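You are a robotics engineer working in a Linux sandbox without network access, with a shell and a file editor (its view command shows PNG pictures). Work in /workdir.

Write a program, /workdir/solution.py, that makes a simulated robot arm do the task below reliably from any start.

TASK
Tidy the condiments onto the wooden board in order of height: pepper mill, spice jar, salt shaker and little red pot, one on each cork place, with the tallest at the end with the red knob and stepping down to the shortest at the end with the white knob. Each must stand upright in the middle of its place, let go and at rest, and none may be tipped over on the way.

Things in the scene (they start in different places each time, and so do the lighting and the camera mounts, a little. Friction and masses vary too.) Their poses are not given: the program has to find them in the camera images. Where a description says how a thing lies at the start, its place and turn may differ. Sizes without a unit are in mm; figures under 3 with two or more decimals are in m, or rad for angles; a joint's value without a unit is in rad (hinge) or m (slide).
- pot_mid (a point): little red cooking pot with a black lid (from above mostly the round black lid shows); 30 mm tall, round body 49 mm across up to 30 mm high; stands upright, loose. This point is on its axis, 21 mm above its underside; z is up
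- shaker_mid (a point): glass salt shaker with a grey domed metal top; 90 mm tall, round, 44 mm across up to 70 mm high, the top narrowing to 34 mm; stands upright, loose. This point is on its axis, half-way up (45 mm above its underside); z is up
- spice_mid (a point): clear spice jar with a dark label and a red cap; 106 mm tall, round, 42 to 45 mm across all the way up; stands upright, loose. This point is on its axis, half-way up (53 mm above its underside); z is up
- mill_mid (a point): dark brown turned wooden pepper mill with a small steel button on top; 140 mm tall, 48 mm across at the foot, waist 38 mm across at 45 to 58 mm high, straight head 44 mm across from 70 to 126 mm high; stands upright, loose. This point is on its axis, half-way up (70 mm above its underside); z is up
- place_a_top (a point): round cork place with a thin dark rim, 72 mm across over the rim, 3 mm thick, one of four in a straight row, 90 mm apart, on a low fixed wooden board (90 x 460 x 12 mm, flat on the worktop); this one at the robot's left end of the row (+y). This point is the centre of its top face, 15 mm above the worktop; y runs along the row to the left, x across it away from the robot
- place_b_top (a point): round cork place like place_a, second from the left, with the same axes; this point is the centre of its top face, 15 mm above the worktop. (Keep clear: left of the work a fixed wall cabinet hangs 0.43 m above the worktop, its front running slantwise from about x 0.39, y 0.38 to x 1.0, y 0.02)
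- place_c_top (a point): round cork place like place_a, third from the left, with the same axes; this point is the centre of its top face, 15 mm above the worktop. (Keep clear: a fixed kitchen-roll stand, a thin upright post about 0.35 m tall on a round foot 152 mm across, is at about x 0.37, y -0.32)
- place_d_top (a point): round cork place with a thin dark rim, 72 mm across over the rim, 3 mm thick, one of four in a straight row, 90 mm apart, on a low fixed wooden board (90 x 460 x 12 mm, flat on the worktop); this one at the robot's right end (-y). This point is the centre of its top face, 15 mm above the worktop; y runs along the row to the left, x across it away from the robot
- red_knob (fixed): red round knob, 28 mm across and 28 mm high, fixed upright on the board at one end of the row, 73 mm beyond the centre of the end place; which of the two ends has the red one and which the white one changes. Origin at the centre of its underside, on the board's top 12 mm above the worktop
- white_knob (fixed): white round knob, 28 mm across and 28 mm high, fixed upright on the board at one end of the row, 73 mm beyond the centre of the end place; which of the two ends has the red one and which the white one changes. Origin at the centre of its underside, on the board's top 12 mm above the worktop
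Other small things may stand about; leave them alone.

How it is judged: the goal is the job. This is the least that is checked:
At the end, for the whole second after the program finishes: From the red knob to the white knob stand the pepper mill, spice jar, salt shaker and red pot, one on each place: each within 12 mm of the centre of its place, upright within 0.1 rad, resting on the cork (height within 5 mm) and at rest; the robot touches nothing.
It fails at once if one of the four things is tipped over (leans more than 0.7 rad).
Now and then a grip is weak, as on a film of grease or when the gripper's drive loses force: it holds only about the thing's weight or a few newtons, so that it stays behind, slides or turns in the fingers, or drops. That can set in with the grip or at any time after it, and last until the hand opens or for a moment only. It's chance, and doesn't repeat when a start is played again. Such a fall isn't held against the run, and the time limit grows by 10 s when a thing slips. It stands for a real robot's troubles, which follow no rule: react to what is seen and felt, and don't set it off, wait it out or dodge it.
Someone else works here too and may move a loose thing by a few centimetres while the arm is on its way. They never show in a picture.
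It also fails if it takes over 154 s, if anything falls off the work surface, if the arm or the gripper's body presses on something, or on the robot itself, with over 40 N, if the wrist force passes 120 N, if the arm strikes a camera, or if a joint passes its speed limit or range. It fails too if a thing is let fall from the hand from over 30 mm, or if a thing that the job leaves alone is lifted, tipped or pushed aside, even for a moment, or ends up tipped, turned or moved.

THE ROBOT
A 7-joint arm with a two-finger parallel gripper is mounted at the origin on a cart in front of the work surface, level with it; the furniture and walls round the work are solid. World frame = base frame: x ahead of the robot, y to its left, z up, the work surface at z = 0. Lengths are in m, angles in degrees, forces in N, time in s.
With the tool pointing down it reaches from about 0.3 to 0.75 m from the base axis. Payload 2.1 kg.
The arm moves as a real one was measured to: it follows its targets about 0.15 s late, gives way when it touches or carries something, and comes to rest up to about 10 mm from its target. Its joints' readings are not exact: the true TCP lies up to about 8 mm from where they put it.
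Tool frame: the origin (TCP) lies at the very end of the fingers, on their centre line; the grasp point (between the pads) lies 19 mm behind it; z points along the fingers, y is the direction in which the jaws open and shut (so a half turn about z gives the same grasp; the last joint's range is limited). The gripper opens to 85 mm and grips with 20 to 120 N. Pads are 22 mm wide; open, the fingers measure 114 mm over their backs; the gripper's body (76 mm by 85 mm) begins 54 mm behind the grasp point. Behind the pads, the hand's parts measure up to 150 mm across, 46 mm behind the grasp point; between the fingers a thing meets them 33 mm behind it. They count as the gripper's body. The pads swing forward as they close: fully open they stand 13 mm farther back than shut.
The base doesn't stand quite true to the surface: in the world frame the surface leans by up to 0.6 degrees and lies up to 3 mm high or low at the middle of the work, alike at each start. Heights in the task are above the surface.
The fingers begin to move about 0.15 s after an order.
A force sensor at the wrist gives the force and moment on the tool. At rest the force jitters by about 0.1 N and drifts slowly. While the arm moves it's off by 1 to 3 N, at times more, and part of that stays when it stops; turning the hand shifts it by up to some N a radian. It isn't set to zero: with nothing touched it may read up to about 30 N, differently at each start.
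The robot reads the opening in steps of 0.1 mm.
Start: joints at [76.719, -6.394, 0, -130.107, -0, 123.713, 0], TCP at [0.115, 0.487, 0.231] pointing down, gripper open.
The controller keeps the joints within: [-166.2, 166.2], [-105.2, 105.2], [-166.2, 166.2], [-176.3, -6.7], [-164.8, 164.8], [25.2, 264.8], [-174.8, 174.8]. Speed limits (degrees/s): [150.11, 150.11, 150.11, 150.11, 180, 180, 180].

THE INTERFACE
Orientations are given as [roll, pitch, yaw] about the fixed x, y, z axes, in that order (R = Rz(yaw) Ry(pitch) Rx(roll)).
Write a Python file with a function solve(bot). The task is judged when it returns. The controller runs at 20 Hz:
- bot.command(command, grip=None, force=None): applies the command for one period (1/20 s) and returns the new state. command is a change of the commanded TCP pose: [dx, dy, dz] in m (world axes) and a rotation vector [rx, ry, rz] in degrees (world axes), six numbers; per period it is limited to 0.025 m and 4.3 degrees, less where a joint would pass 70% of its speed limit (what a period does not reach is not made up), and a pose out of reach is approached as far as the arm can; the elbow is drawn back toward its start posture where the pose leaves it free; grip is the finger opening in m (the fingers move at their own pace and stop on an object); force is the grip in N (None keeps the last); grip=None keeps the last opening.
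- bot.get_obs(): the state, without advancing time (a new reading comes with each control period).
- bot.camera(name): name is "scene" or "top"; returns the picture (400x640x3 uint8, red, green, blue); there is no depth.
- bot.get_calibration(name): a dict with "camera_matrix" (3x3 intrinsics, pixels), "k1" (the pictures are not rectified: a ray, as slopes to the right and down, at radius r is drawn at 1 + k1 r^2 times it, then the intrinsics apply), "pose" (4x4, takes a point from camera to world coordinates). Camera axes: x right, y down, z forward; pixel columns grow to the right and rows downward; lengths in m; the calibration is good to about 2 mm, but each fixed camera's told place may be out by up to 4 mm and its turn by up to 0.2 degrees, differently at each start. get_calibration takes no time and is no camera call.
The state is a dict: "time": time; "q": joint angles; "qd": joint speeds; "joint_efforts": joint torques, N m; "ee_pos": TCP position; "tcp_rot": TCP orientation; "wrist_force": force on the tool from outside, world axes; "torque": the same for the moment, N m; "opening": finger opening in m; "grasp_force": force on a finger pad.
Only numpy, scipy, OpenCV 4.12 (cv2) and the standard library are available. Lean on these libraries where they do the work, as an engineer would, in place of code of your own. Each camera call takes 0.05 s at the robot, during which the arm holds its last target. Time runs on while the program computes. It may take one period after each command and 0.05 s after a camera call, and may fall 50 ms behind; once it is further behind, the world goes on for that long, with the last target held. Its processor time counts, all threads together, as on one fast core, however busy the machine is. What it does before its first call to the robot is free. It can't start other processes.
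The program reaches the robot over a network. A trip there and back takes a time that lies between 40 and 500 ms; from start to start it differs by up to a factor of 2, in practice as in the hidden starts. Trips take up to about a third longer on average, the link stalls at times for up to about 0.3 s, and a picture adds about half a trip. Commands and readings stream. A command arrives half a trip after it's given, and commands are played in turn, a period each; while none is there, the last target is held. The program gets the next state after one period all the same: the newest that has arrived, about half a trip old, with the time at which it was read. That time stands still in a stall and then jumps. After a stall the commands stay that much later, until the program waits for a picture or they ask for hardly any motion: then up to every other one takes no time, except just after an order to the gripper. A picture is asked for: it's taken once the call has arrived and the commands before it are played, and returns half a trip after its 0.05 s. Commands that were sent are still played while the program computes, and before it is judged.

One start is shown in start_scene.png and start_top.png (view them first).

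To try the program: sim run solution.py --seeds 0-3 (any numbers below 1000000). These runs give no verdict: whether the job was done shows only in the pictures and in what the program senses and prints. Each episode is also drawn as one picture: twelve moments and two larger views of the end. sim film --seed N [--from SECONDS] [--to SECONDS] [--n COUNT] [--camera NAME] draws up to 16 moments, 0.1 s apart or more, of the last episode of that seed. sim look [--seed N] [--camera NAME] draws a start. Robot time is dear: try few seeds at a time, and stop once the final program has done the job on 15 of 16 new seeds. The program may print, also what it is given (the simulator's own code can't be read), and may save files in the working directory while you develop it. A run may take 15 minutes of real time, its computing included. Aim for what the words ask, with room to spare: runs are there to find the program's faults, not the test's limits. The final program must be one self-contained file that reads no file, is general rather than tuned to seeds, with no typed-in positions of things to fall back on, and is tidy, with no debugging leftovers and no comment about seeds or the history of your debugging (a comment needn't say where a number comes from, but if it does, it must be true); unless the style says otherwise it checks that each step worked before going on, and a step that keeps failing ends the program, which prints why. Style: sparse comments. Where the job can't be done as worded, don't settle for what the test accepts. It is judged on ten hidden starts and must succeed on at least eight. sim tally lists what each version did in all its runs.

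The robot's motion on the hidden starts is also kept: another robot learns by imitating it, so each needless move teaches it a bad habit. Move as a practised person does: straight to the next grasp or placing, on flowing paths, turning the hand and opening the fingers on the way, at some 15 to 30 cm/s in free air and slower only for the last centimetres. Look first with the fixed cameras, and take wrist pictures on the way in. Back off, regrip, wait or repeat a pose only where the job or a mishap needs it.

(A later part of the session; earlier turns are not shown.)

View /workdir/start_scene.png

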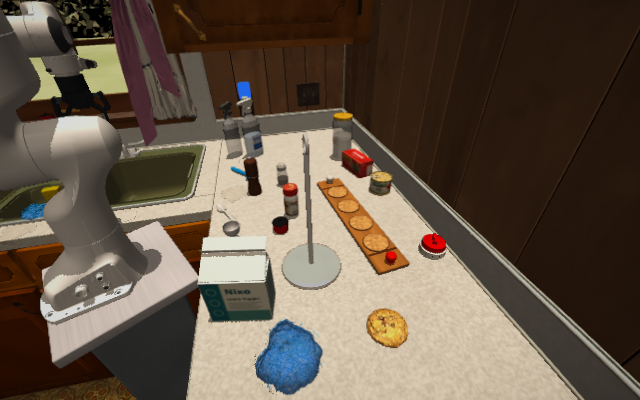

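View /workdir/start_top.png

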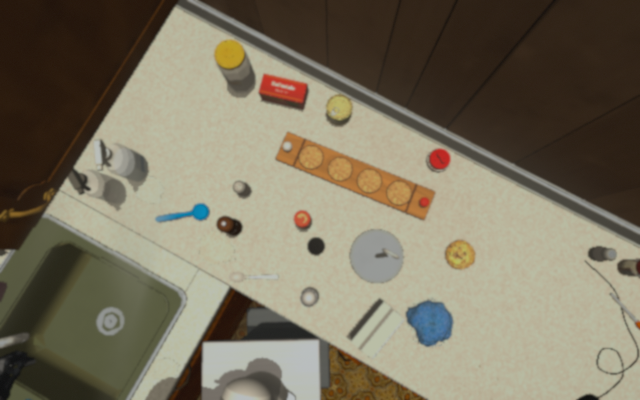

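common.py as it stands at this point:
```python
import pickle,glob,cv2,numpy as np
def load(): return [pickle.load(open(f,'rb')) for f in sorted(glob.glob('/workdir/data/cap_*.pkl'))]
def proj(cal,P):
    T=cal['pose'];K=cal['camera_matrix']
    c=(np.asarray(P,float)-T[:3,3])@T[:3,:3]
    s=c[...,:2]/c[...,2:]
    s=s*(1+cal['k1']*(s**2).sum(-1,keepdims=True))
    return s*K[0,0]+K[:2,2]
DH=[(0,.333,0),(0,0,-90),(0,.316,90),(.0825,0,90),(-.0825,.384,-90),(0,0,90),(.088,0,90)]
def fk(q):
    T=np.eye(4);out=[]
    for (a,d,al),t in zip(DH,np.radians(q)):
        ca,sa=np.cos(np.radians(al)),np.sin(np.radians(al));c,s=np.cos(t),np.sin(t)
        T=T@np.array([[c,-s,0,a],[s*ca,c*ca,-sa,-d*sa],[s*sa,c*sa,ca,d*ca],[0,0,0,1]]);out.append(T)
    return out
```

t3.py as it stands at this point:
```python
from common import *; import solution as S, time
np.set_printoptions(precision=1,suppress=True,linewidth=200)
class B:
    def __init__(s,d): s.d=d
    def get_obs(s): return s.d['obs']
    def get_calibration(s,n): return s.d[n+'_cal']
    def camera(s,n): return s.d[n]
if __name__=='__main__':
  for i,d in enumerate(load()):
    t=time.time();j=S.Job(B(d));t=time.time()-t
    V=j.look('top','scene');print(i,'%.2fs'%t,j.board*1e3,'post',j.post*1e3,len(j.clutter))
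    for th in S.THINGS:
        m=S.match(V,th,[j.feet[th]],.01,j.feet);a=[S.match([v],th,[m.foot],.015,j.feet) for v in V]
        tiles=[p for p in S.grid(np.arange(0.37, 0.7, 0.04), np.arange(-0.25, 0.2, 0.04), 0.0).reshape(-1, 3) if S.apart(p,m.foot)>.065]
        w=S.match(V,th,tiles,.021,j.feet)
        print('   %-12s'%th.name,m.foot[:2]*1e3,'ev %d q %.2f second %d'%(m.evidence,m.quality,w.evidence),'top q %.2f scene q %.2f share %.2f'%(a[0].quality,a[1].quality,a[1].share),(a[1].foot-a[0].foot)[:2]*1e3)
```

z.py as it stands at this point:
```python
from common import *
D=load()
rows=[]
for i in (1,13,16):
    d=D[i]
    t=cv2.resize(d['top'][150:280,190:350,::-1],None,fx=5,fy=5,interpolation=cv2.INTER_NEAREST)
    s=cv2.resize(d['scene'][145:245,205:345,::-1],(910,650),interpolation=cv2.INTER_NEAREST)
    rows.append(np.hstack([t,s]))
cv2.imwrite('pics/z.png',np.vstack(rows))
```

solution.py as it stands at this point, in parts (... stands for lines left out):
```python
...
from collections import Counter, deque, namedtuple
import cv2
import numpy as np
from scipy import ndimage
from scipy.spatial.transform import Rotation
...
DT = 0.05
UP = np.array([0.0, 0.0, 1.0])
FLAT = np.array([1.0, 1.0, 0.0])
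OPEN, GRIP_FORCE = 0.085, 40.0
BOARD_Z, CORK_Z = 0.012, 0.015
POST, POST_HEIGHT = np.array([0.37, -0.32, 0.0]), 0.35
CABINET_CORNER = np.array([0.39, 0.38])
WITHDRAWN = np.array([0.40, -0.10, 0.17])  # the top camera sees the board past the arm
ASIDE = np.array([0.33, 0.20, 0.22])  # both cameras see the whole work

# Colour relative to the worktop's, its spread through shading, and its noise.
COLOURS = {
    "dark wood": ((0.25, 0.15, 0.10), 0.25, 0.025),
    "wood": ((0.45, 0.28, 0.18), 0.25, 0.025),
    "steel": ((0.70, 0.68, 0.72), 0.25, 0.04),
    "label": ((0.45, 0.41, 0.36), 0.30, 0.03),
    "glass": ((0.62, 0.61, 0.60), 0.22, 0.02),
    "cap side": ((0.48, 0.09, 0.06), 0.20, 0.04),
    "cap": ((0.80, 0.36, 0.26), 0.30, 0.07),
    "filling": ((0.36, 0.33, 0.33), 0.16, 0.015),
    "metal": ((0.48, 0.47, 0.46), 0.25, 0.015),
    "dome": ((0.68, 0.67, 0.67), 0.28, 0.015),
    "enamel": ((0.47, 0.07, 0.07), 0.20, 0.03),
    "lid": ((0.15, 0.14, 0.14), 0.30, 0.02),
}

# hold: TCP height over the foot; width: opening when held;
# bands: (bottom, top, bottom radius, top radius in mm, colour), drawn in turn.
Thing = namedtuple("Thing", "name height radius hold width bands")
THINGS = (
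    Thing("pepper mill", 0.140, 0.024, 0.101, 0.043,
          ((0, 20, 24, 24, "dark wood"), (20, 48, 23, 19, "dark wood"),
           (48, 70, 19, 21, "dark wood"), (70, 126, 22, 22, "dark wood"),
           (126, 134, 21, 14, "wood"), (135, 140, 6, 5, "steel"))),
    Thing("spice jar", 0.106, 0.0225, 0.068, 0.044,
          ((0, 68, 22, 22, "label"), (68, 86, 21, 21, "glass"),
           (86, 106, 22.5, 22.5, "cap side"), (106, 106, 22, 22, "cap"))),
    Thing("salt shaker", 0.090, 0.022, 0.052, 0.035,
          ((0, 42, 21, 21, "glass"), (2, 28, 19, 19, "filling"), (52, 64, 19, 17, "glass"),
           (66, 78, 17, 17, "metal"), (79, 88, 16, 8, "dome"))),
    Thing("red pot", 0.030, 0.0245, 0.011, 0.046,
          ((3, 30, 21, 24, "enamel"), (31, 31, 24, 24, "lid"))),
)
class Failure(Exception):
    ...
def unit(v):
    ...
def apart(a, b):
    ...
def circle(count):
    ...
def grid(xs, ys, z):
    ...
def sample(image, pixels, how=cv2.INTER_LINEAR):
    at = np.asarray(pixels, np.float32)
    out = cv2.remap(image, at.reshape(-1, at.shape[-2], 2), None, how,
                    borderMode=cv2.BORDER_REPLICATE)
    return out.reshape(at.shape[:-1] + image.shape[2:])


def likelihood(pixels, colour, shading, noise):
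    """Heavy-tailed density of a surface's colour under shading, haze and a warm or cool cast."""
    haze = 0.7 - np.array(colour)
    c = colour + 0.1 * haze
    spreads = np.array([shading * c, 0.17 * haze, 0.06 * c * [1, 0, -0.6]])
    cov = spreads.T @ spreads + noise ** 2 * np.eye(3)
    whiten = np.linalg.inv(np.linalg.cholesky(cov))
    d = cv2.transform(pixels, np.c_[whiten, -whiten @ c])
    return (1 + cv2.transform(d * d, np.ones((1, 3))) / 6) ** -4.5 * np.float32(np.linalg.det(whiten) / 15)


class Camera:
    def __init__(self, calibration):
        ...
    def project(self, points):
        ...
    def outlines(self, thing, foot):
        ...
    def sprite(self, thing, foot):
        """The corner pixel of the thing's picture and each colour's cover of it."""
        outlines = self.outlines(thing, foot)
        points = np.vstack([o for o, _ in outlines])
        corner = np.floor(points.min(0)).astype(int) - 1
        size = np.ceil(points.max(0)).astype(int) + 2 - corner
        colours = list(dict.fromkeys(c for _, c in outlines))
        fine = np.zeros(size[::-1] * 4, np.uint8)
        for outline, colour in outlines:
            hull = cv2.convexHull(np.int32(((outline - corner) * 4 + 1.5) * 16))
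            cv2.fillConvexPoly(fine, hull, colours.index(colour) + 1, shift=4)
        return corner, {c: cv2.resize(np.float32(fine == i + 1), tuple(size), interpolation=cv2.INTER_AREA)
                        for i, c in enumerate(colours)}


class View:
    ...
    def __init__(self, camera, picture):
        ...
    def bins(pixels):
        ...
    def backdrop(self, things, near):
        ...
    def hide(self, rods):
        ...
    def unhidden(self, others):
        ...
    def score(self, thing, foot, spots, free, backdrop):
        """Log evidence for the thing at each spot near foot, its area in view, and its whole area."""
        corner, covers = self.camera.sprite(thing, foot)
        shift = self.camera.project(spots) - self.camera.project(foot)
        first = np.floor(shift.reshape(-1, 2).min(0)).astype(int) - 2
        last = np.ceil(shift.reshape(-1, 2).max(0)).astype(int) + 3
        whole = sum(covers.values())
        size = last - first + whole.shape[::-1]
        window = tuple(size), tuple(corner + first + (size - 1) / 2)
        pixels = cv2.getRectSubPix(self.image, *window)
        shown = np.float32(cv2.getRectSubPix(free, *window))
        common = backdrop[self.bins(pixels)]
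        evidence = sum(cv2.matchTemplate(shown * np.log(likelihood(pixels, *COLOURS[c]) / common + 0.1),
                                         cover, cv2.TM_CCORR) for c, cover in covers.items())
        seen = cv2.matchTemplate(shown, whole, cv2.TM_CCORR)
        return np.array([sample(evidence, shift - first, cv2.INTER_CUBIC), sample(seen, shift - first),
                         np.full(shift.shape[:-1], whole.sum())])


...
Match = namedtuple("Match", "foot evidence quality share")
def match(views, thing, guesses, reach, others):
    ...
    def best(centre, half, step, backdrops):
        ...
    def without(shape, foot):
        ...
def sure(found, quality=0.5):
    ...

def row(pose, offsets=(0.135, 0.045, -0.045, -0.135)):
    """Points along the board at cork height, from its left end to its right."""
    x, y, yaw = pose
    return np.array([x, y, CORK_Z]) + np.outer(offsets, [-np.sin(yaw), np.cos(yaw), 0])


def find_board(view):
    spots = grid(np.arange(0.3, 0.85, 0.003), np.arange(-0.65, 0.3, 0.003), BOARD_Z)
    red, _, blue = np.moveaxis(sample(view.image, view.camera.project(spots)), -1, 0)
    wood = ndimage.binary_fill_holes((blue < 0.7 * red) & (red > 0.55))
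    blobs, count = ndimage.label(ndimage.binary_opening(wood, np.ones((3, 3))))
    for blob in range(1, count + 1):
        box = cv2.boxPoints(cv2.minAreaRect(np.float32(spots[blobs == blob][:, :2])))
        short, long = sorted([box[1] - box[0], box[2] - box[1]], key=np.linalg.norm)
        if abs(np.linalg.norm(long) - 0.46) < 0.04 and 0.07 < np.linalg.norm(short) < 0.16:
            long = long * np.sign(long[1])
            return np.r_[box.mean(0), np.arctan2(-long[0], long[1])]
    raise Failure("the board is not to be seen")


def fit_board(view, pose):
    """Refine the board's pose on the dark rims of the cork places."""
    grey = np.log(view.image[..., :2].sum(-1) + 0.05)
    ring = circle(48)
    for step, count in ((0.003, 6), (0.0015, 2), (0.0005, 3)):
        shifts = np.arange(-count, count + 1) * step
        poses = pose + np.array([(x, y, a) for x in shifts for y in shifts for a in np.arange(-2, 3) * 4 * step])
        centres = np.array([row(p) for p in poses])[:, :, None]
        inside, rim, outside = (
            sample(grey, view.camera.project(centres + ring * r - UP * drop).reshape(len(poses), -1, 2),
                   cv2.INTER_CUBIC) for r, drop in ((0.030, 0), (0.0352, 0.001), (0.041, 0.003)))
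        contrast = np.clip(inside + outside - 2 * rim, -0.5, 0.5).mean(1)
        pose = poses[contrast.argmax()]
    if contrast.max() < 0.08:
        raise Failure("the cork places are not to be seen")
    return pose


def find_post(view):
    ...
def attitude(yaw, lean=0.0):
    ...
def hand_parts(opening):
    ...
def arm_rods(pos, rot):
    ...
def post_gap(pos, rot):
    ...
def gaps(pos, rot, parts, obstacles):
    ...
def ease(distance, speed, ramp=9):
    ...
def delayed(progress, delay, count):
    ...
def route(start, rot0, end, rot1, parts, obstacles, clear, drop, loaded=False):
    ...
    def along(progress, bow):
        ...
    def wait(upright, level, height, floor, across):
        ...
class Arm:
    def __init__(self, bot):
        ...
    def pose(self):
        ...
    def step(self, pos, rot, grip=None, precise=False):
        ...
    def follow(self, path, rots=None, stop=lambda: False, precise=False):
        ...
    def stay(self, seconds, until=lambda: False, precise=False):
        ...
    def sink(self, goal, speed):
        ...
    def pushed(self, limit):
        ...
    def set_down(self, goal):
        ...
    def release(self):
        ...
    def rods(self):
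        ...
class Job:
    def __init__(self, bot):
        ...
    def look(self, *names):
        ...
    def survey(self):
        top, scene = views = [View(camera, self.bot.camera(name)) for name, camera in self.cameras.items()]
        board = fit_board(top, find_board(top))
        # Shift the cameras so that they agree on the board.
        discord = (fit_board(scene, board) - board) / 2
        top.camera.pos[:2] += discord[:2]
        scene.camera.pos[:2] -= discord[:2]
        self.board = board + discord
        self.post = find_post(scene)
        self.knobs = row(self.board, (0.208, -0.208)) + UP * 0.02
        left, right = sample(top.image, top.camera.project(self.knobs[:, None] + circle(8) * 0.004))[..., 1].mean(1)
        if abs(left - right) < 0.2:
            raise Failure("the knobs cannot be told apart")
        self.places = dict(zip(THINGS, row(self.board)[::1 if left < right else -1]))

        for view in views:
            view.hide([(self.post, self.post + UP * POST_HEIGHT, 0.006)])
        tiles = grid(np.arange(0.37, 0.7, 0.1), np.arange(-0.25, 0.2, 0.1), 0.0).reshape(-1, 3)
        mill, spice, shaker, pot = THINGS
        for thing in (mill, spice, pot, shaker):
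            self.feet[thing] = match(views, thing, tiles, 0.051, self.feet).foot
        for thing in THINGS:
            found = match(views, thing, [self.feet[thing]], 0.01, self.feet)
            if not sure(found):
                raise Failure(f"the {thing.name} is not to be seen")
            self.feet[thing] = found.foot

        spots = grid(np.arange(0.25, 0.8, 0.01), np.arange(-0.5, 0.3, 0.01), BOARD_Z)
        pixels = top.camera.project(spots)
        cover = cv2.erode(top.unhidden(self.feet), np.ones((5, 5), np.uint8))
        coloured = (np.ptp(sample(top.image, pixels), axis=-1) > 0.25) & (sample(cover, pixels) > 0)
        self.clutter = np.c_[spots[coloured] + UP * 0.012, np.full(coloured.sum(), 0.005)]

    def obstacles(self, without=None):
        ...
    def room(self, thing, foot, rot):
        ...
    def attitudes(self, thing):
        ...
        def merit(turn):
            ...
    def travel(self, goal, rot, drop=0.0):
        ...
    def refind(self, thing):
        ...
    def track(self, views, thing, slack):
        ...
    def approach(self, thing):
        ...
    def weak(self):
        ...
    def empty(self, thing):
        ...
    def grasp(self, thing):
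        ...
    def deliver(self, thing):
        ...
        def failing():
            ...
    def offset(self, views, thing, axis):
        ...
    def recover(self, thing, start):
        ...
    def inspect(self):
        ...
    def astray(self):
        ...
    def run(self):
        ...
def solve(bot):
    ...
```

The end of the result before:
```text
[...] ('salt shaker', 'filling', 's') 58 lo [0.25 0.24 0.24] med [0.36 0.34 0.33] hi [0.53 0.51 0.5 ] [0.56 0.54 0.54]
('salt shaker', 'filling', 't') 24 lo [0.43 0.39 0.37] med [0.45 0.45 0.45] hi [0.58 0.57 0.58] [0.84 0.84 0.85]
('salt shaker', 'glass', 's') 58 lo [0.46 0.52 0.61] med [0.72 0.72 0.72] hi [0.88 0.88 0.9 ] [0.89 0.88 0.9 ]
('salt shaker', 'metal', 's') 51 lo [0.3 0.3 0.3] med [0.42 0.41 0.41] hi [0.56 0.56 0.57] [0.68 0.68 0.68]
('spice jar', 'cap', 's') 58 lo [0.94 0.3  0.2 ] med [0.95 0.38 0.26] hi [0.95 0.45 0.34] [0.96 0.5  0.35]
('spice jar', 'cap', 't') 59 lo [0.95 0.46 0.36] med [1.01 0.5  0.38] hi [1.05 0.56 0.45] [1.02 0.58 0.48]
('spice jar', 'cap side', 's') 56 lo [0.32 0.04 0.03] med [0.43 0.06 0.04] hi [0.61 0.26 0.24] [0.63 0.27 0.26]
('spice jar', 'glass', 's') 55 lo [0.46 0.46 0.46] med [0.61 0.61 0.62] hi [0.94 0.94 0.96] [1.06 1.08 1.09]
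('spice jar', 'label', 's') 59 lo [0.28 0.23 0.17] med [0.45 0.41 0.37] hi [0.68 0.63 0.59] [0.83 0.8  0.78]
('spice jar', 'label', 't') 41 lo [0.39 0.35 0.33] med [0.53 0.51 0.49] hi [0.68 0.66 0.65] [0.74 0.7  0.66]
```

```bash
cd /workdir; cat > a11.py <<'E'
from common import *; import sys
D=load();r=[]
for i in map(int,sys.argv[1:]):
    d=D[i];r.append(np.hstack([cv2.resize(d['top'][100:300,180:470,::-1],(464,320),interpolation=cv2.INTER_CUBIC),cv2.resize(d['scene'][140:280,200:403,::-1],(464,320),interpolation=cv2.INTER_CUBIC)]))
    cv2.putText(r[-1],str(i),(5,25),0,1,(255,0,0),2)
cv2.imwrite('pics/z.png',np.vstack([np.hstack(r[i:i+2]) for i in range(0,len(r),2)]))
E
python3 a11.py 25 30 36 41 52 53 54 60
```

View /workdir/pics/z.png

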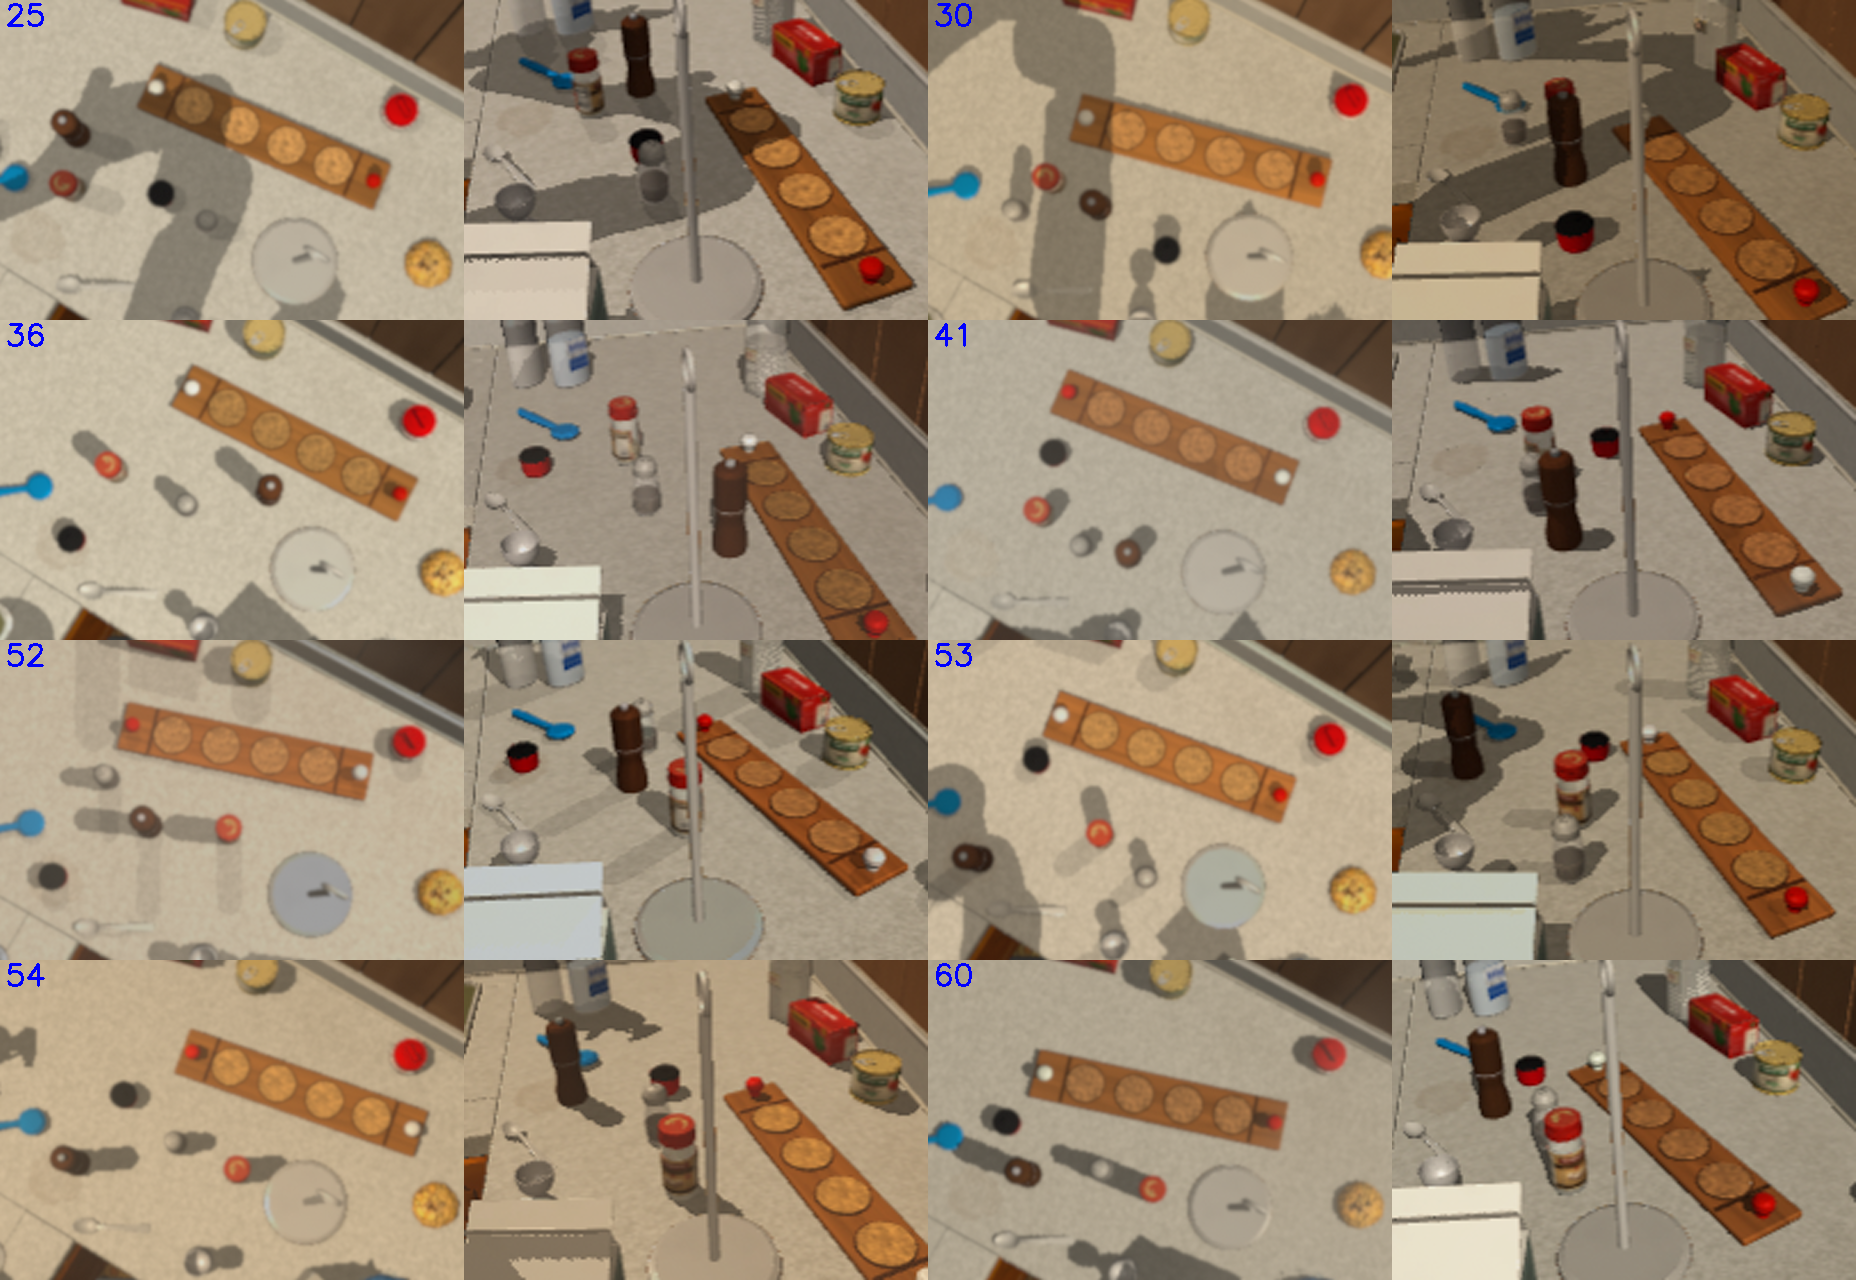

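```bash
cd /workdir; python3 - <<'E'
s=open('solution.py').read()
def rep(a,b):
    global s
    assert s.count(a)==1,(a,s.count(a)); s=s.replace(a,b)
a=s.index('# Colour relative');b=s.index('# hold: TCP')
s=s[:a]+'''# Colour relative to the worktop's, its spread through shading, its noise,
# and how readily it passes for the backdrop.
COLOURS = {
    "dark wood": ((0.25, 0.15, 0.10), 0.25, 0.025, 0.1),
    "wood": ((0.45, 0.28, 0.18), 0.25, 0.025, 0.1),
    "steel": ((0.70, 0.68, 0.72), 0.25, 0.04, 0.3),
    "label": ((0.48, 0.43, 0.38), 0.33, 0.035, 0.25),
    "glass": ((0.66, 0.65, 0.64), 0.22, 0.02, 0.5),
    "cap side": ((0.48, 0.06, 0.04), 0.28, 0.035, 0.1),
    "cap": ((0.80, 0.36, 0.26), 0.30, 0.07, 0.1),
    "filling": ((0.37, 0.35, 0.35), 0.22, 0.015, 0.15),
    "metal": ((0.48, 0.47, 0.46), 0.27, 0.015, 0.3),
    "dome": ((0.72, 0.71, 0.71), 0.25, 0.015, 0.3),
    "enamel": ((0.48, 0.03, 0.04), 0.28, 0.03, 0.1),
    "lid": ((0.13, 0.12, 0.12), 0.30, 0.02, 0.1),
}
EDGE_WEIGHT = 4.0

'''+s[b:]
rep('''def likelihood(pixels, colour, shading, noise):
    """Heavy-tailed density of a surface's colour under shading, haze and a warm or cool cast."""
''','''def colour_odds(pixels, common, colour, shading, noise, disguise):
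    """Log odds of a surface's colour, under shading, haze and a warm or cool cast, against the backdrop."""
''')
rep('''    return (1 + cv2.transform(d * d, np.ones((1, 3))) / 6) ** -4.5 * np.float32(np.linalg.det(whiten) / 15)
''','''    density = (1 + cv2.transform(d * d, np.ones((1, 3))) / 6) ** -4.5 * np.float32(np.linalg.det(whiten) / 15)
    return np.log(density / common + disguise)


def edge_field(layers, faint):
    """Edge directions as double-angle vectors, so that light and dark sides count alike."""
    smooth = cv2.GaussianBlur(layers, (0, 0), 0.6)
    gx, gy = (np.atleast_3d(cv2.Sobel(smooth, -1, *order, scale=0.125)) for order in ((1, 0), (0, 1)))
    xx, yy, xy = ((a * b).sum(-1) for a, b in ((gx, gx), (gy, gy), (gx, gy)))
    return np.dstack([xx - yy, 2 * xy]) / (xx + yy + faint ** 2)[..., None]
''')
rep("np.floor(points.min(0)).astype(int) - 1","np.floor(points.min(0)).astype(int) - 2")
rep("np.ceil(points.max(0)).astype(int) + 2 - corner","np.ceil(points.max(0)).astype(int) + 3 - corner")
rep('''        evidence = sum(cv2.matchTemplate(shown * np.log(likelihood(pixels, *COLOURS[c]) / common + 0.1),
                                         cover, cv2.TM_CCORR) for c, cover in covers.items())
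''','''        evidence = sum(cv2.matchTemplate(shown * colour_odds(pixels, common, *COLOURS[c]), cover, cv2.TM_CCORR)
                       for c, cover in covers.items())
        edges = edge_field(np.log(pixels + 0.15), 0.04) * cv2.erode(shown, np.ones((3, 3)))[..., None]
        outline = edge_field(np.dstack(list(covers.values())), 0.3)
        evidence += EDGE_WEIGHT * cv2.matchTemplate(edges, outline, cv2.TM_CCORR)
''')
a=s.index('def find_board');b=s.index('def fit_board')
s=s[:a]+'''def find_board(view):
    """The board's rough pose: the best fit of its rectangle to what is wood-coloured."""
    step = 0.005
    spots = grid(np.arange(0.3, 0.85, step), np.arange(-0.65, 0.3, step), BOARD_Z)
    red, green, blue = np.moveaxis(sample(view.image, view.camera.project(spots)), -1, 0)
    wood = np.float32((blue < 0.8 * red) & (green > 0.45 * red))
    kernel = grid(*[np.arange(-50, 51) * step] * 2, 0.0)
    fits = []
    for yaw in np.radians(np.arange(-60, 61, 2)):
        x, y, _ = np.moveaxis(abs(kernel @ Rotation.from_euler("z", yaw).as_matrix()), -1, 0)
        inside = np.float32((x < 0.047) & (y < 0.232))
        _, cover, _, (j, i) = cv2.minMaxLoc(cv2.filter2D(wood, -1, inside / inside.sum()))
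        fits.append((cover, *spots[i, j, :2], yaw))
    if max(fits)[0] < 0.6:
        raise Failure("the board is not to be seen")
    return np.array(max(fits)[1:])


'''+s[b:]
rep("((0.003, 6), (0.0015, 2), (0.0005, 3))","((0.003, 6), (0.0015, 2), (0.0005, 3))")
rep('''        left, right = sample(top.image, top.camera.project(self.knobs[:, None] + circle(8) * 0.004))[..., 1].mean(1)
''','''        colours = sample(top.image, top.camera.project(self.knobs[:, None] + circle(8) * 0.004)).mean(1)
        left, right = colours[:, 1] / colours[:, 0]
''')
open('solution.py','w').write(s)
E
python3 t7.py | grep -v '^('; cat > t8.py <<'E'
from t3 import *
import sys
S.sure=lambda *a:True
ims=[]
for i,d in enumerate(load()):
    t=time.time();j=S.Job(B(d));t=time.time()-t;V=j.look('top','scene');r=[];th=S.THINGS[2]
    b0=S.find_board(V[0]);b1=S.fit_board(V[0],b0);b2=S.fit_board(V[1],b1)
    if abs(b1-b0).max()>.015 or abs(b2-b1).max()>.008: print(i,(b1-b0)*1e3,(b2-b1)*1e3)
    for v in V:
        u,w=v.camera.project(j.feet[th]+S.UP*.05).astype(int);k=3
        im=cv2.resize((v.image[w-26:w+26,u-16:u+16,::-1]*200).clip(0,255).astype(np.uint8),None,fx=k,fy=k,interpolation=cv2.INTER_CUBIC)
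        for a,c in v.camera.outlines(th,j.feet[th]):
            if c=='metal' or c=='filling' and v is V[1]:
                for p in cv2.convexHull(np.int32((a-[u-16,w-26]+.5)*k))[::2]: cv2.circle(im,tuple(p[0]),0,(0,255,0))
        r.append(im)
    r=np.hstack(r);cv2.putText(r,str(i),(2,12),0,.5,(255,0,0));ims.append(r)
print(t)
ims+=[ims[0]*0]*(-len(ims)%8)
cv2.imwrite('pics/z.png',np.vstack([np.hstack(ims[i:i+8]) for i in range(0,len(ims),8)]))
E
python3 t8.py
```

View /workdir/pics/z.png

```text
0 the cork places are not to be seen
1 the cork places are not to be seen
2 the cork places are not to be seen
3 the cork places are not to be seen
4 the cork places are not to be seen
5 the cork places are not to be seen
6 the cork places are not to be seen
7 the cork places are not to be seen
8 the cork places are not to be seen
9 the cork places are not to be seen
10 the cork places are not to be seen
11 the cork places are not to be seen
12 the cork places are not to be seen
13 the cork places are not to be seen
14 the cork places are not to be seen
15 the cork places are not to be seen
16 the cork places are not to be seen
17 the cork places are not to be seen
18 the cork places are not to be seen
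19 the cork places are not to be seen
20 the cork places are not to be seen
21 the cork places are not to be seen
22 the cork places are not to be seen
23 the cork places are not to be seen
24 the cork places are not to be seen
25 the cork places are not to be seen
26 the cork places are not to be seen
27 the cork places are not to be seen
28 the cork places are not to be seen
29 the cork places are not to be seen
30 the cork places are not to be seen
31 the cork places are not to be seen
32 the cork places are not to be seen
33 the cork places are not to be seen
34 the cork places are not to be seen
35 the cork places are not to be seen
36 the cork places are not to be seen
37 the cork places are not to be seen
38 the cork places are not to be seen
39 the cork places are not to be seen
40 the cork places are not to be seen
41 the cork places are not to be seen
42 the cork places are not to be seen
43 the cork places are not to be seen
44 the cork places are not to be seen
45 the cork places are not to be seen
46 the cork places are not to be seen
47 the cork places are not to be seen
48 the cork places are not to be seen
49 the cork places are not to be seen
50 the cork places are not to be seen
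51 the cork places are not to be seen
52 salt shaker [590.   37.5   0. ] ev 689 q 1.81 second 414 top q 2.30 scene q 1.13 share 0.59 d 4.7
53 the cork places are not to be seen
54 the cork places are not to be seen
55 the cork places are not to be seen
56 the cork places are not to be seen
57 the cork places are not to be seen
58 the cork places are not to be seen
59 the cork places are not to be seen
60 the cork places are not to be seen
pepper mill min [   4.29    3.79    4.71 3845.27    2.55] median [   4.29    3.79    4.71 3845.27    2.55] max d 2.549509756796384
spice jar min [   2.73    2.91    2.55 1682.93    1.  ] median [   2.73    2.91    2.55 1682.93    1.  ] max d 1.0000000000000009
salt shaker min [  1.81   2.3    1.13 275.62   4.72] median [  1.81   2.3    1.13 275.62   4.72] max d 4.716990566028335
red pot min [   5.18    5.22    5.22 2425.57    3.54] median [   5.18    5.22    5.22 2425.57    3.54] max d 3.535533905932741
Traceback (most recent call last):
  File "/workdir/t7.py", line 24, in <module>
    c=np.array(col[k]);o=c[c.sum(1).argsort()];print(k,len(c),'lo',o[1],'med',np.median(c,0),'hi',o[-3],o[-1])
                                                                   ~^^^
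IndexError: index 1 is out of bounds for axis 0 with size 1
Traceback (most recent call last):
  File "/workdir/t8.py", line 6, in <module>
    t=time.time();j=S.Job(B(d));t=time.time()-t;V=j.look('top','scene');r=[];th=S.THINGS[2]
                    ~~~~~^^^^^^
  File "/workdir/solution.py", line 486, in __init__
    self.survey()
    ~~~~~~~~~~~^^
  File "/workdir/solution.py", line 499, in survey
    board = fit_board(top, find_board(top))
  File "/workdir/solution.py", line 280, in fit_board
    raise Failure("the cork places are not to be seen")
solution.Failure: the cork places are not to be seen
```

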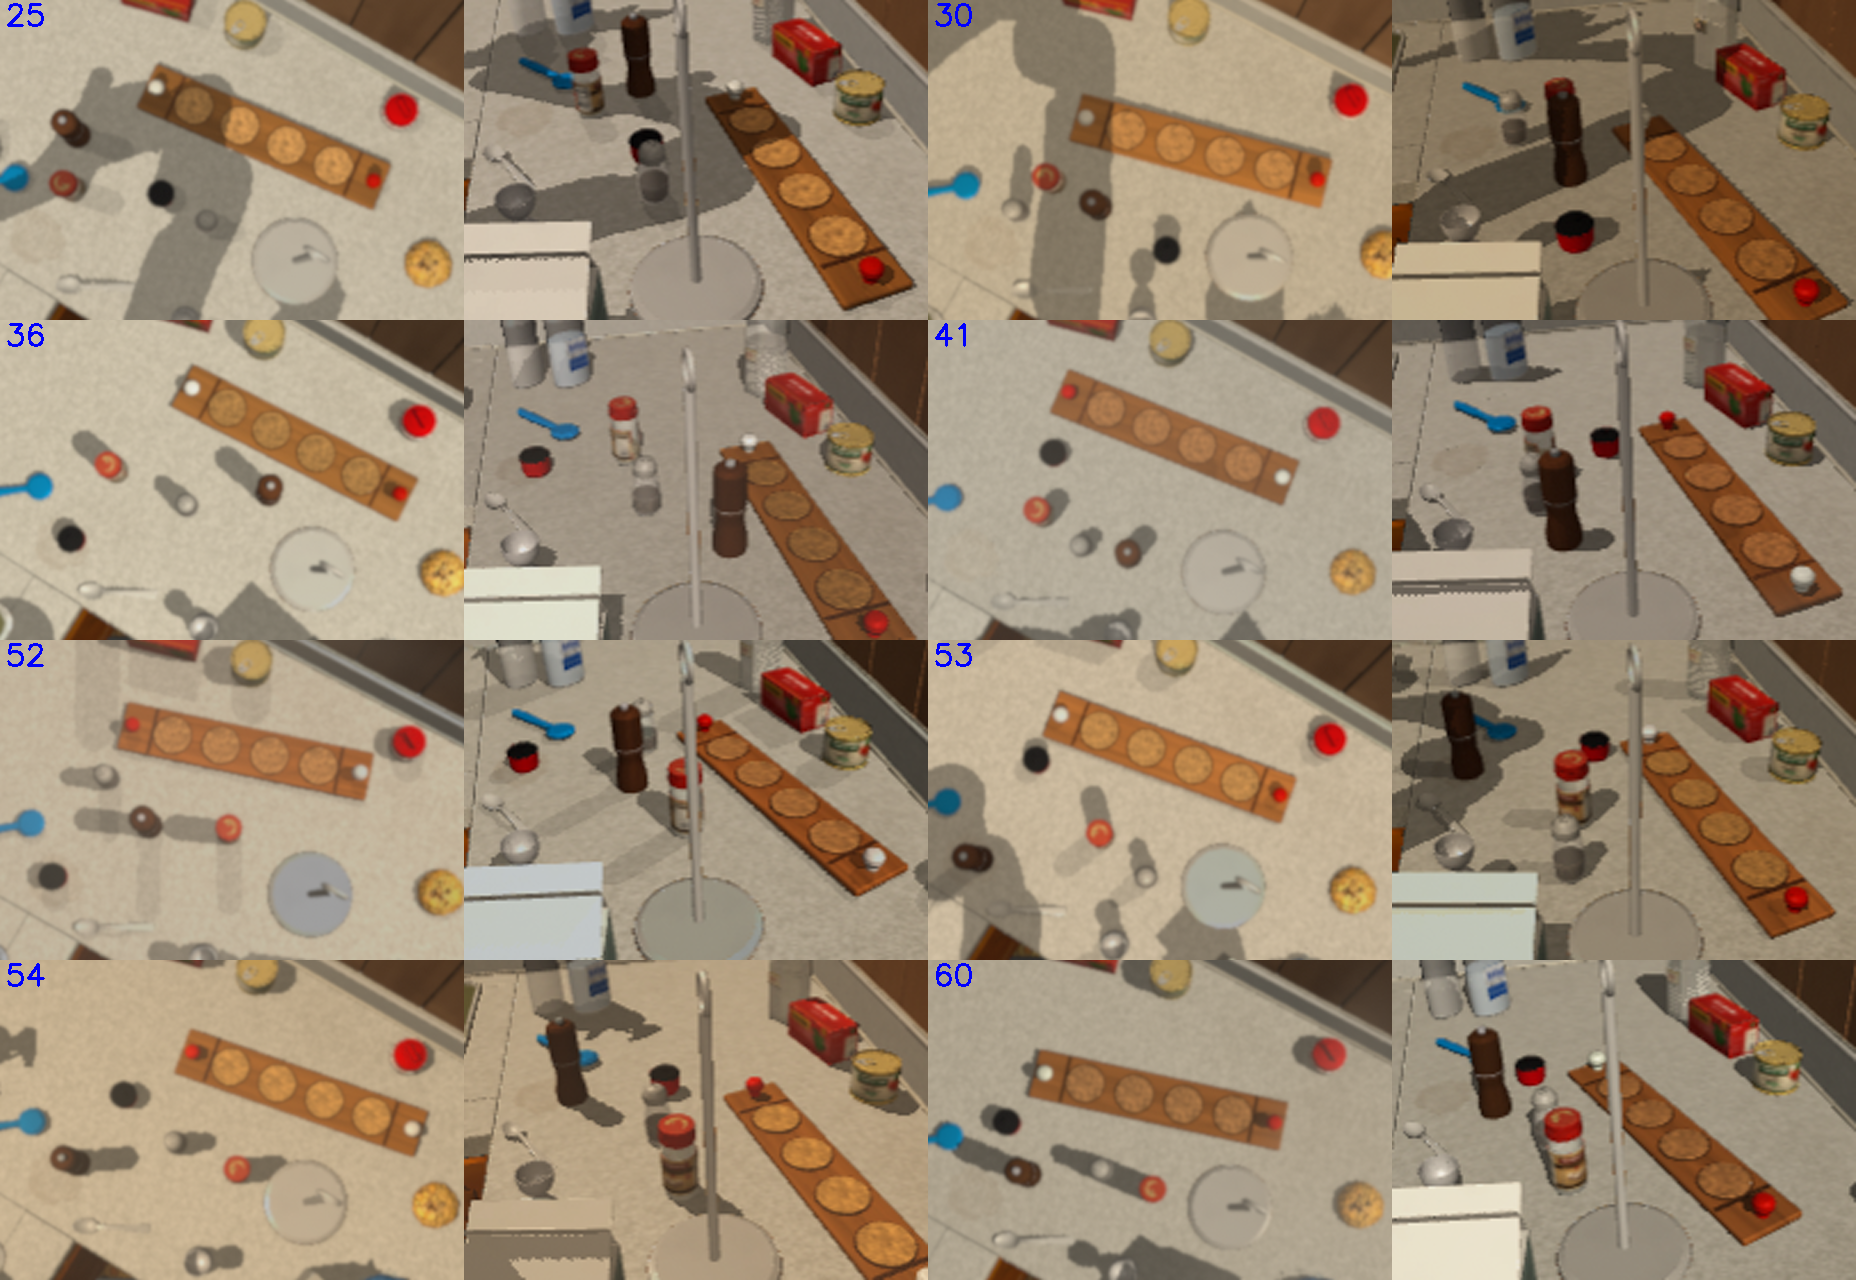

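```bash
cd /workdir; python3 - <<'E'
s=open('solution.py').read()
s=s.replace("np.arange(-50, 51) * step","np.arange(-54, 55) * step")
s=s.replace('''        _, cover, _, (j, i) = cv2.minMaxLoc(cv2.filter2D(wood, -1, inside / inside.sum()))
''','''        around = np.float32((x < 0.07) & (y < 0.255)) - inside
        _, cover, _, (j, i) = cv2.minMaxLoc(cv2.filter2D(wood, -1, inside / inside.sum() - around / around.sum()))
''').replace("max(fits)[0] < 0.6","max(fits)[0] < 0.5")
open('solution.py','w').write(s)
E
python3 t7.py | grep -v '^('; python3 t8.py
```

View /workdir/pics/z.png

```text
36 salt shaker [475.5 -99.5   0. ] ev 763 q 1.53 second 465 top q 1.68 scene q 1.49 share 0.96 d 1.5
41 salt shaker [418.5 -73.    0. ] ev 1102 q 3.14 second 805 top q 2.07 scene q 4.83 share 0.41 d 1.0
52 salt shaker [590.   37.5   0. ] ev 689 q 1.81 second 414 top q 2.30 scene q 1.13 share 0.59 d 4.7
pepper mill min [   4.05    3.2     3.51 3234.82    0.5 ] median [   4.93    4.87    5.12 4842.6     2.24] max d 6.946221994724936
spice jar min [   1.81    2.25    1.12 1622.77    0.  ] median [   3.43    3.24    3.69 2932.96    1.8 ] max d 5.22015325445528
salt shaker min [  1.29   1.23   1.13 275.62   0.  ] median [   4.17    3.73    4.79 1941.05    2.92] max d 6.576473218982959
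red pot min [   4.74    4.59    2.   1660.48    0.  ] median [   6.16    6.44    5.9  2652.44    2.5 ] max d 6.103277807866825
7 [ 3.   4.5 16. ] [ 0.5  0.  -4. ]
8 [  3.   -0.5 -16. ] [0. 0. 2.]
10 [ -1.  -5. -16.] [0. 0. 0.]
14 [0.  1.5 4. ] [  0.   0. -10.]
18 [3. 1. 4.] [ 0.  0. -8.]
24 [ 0.5 -1.5 16. ] [ 0.  0. -6.]
26 [  2.5   2.5 -18. ] [0. 0. 6.]
37 [ 1.5 -1.5 16. ] [ 0.  0. -2.]
1.556382417678833
```

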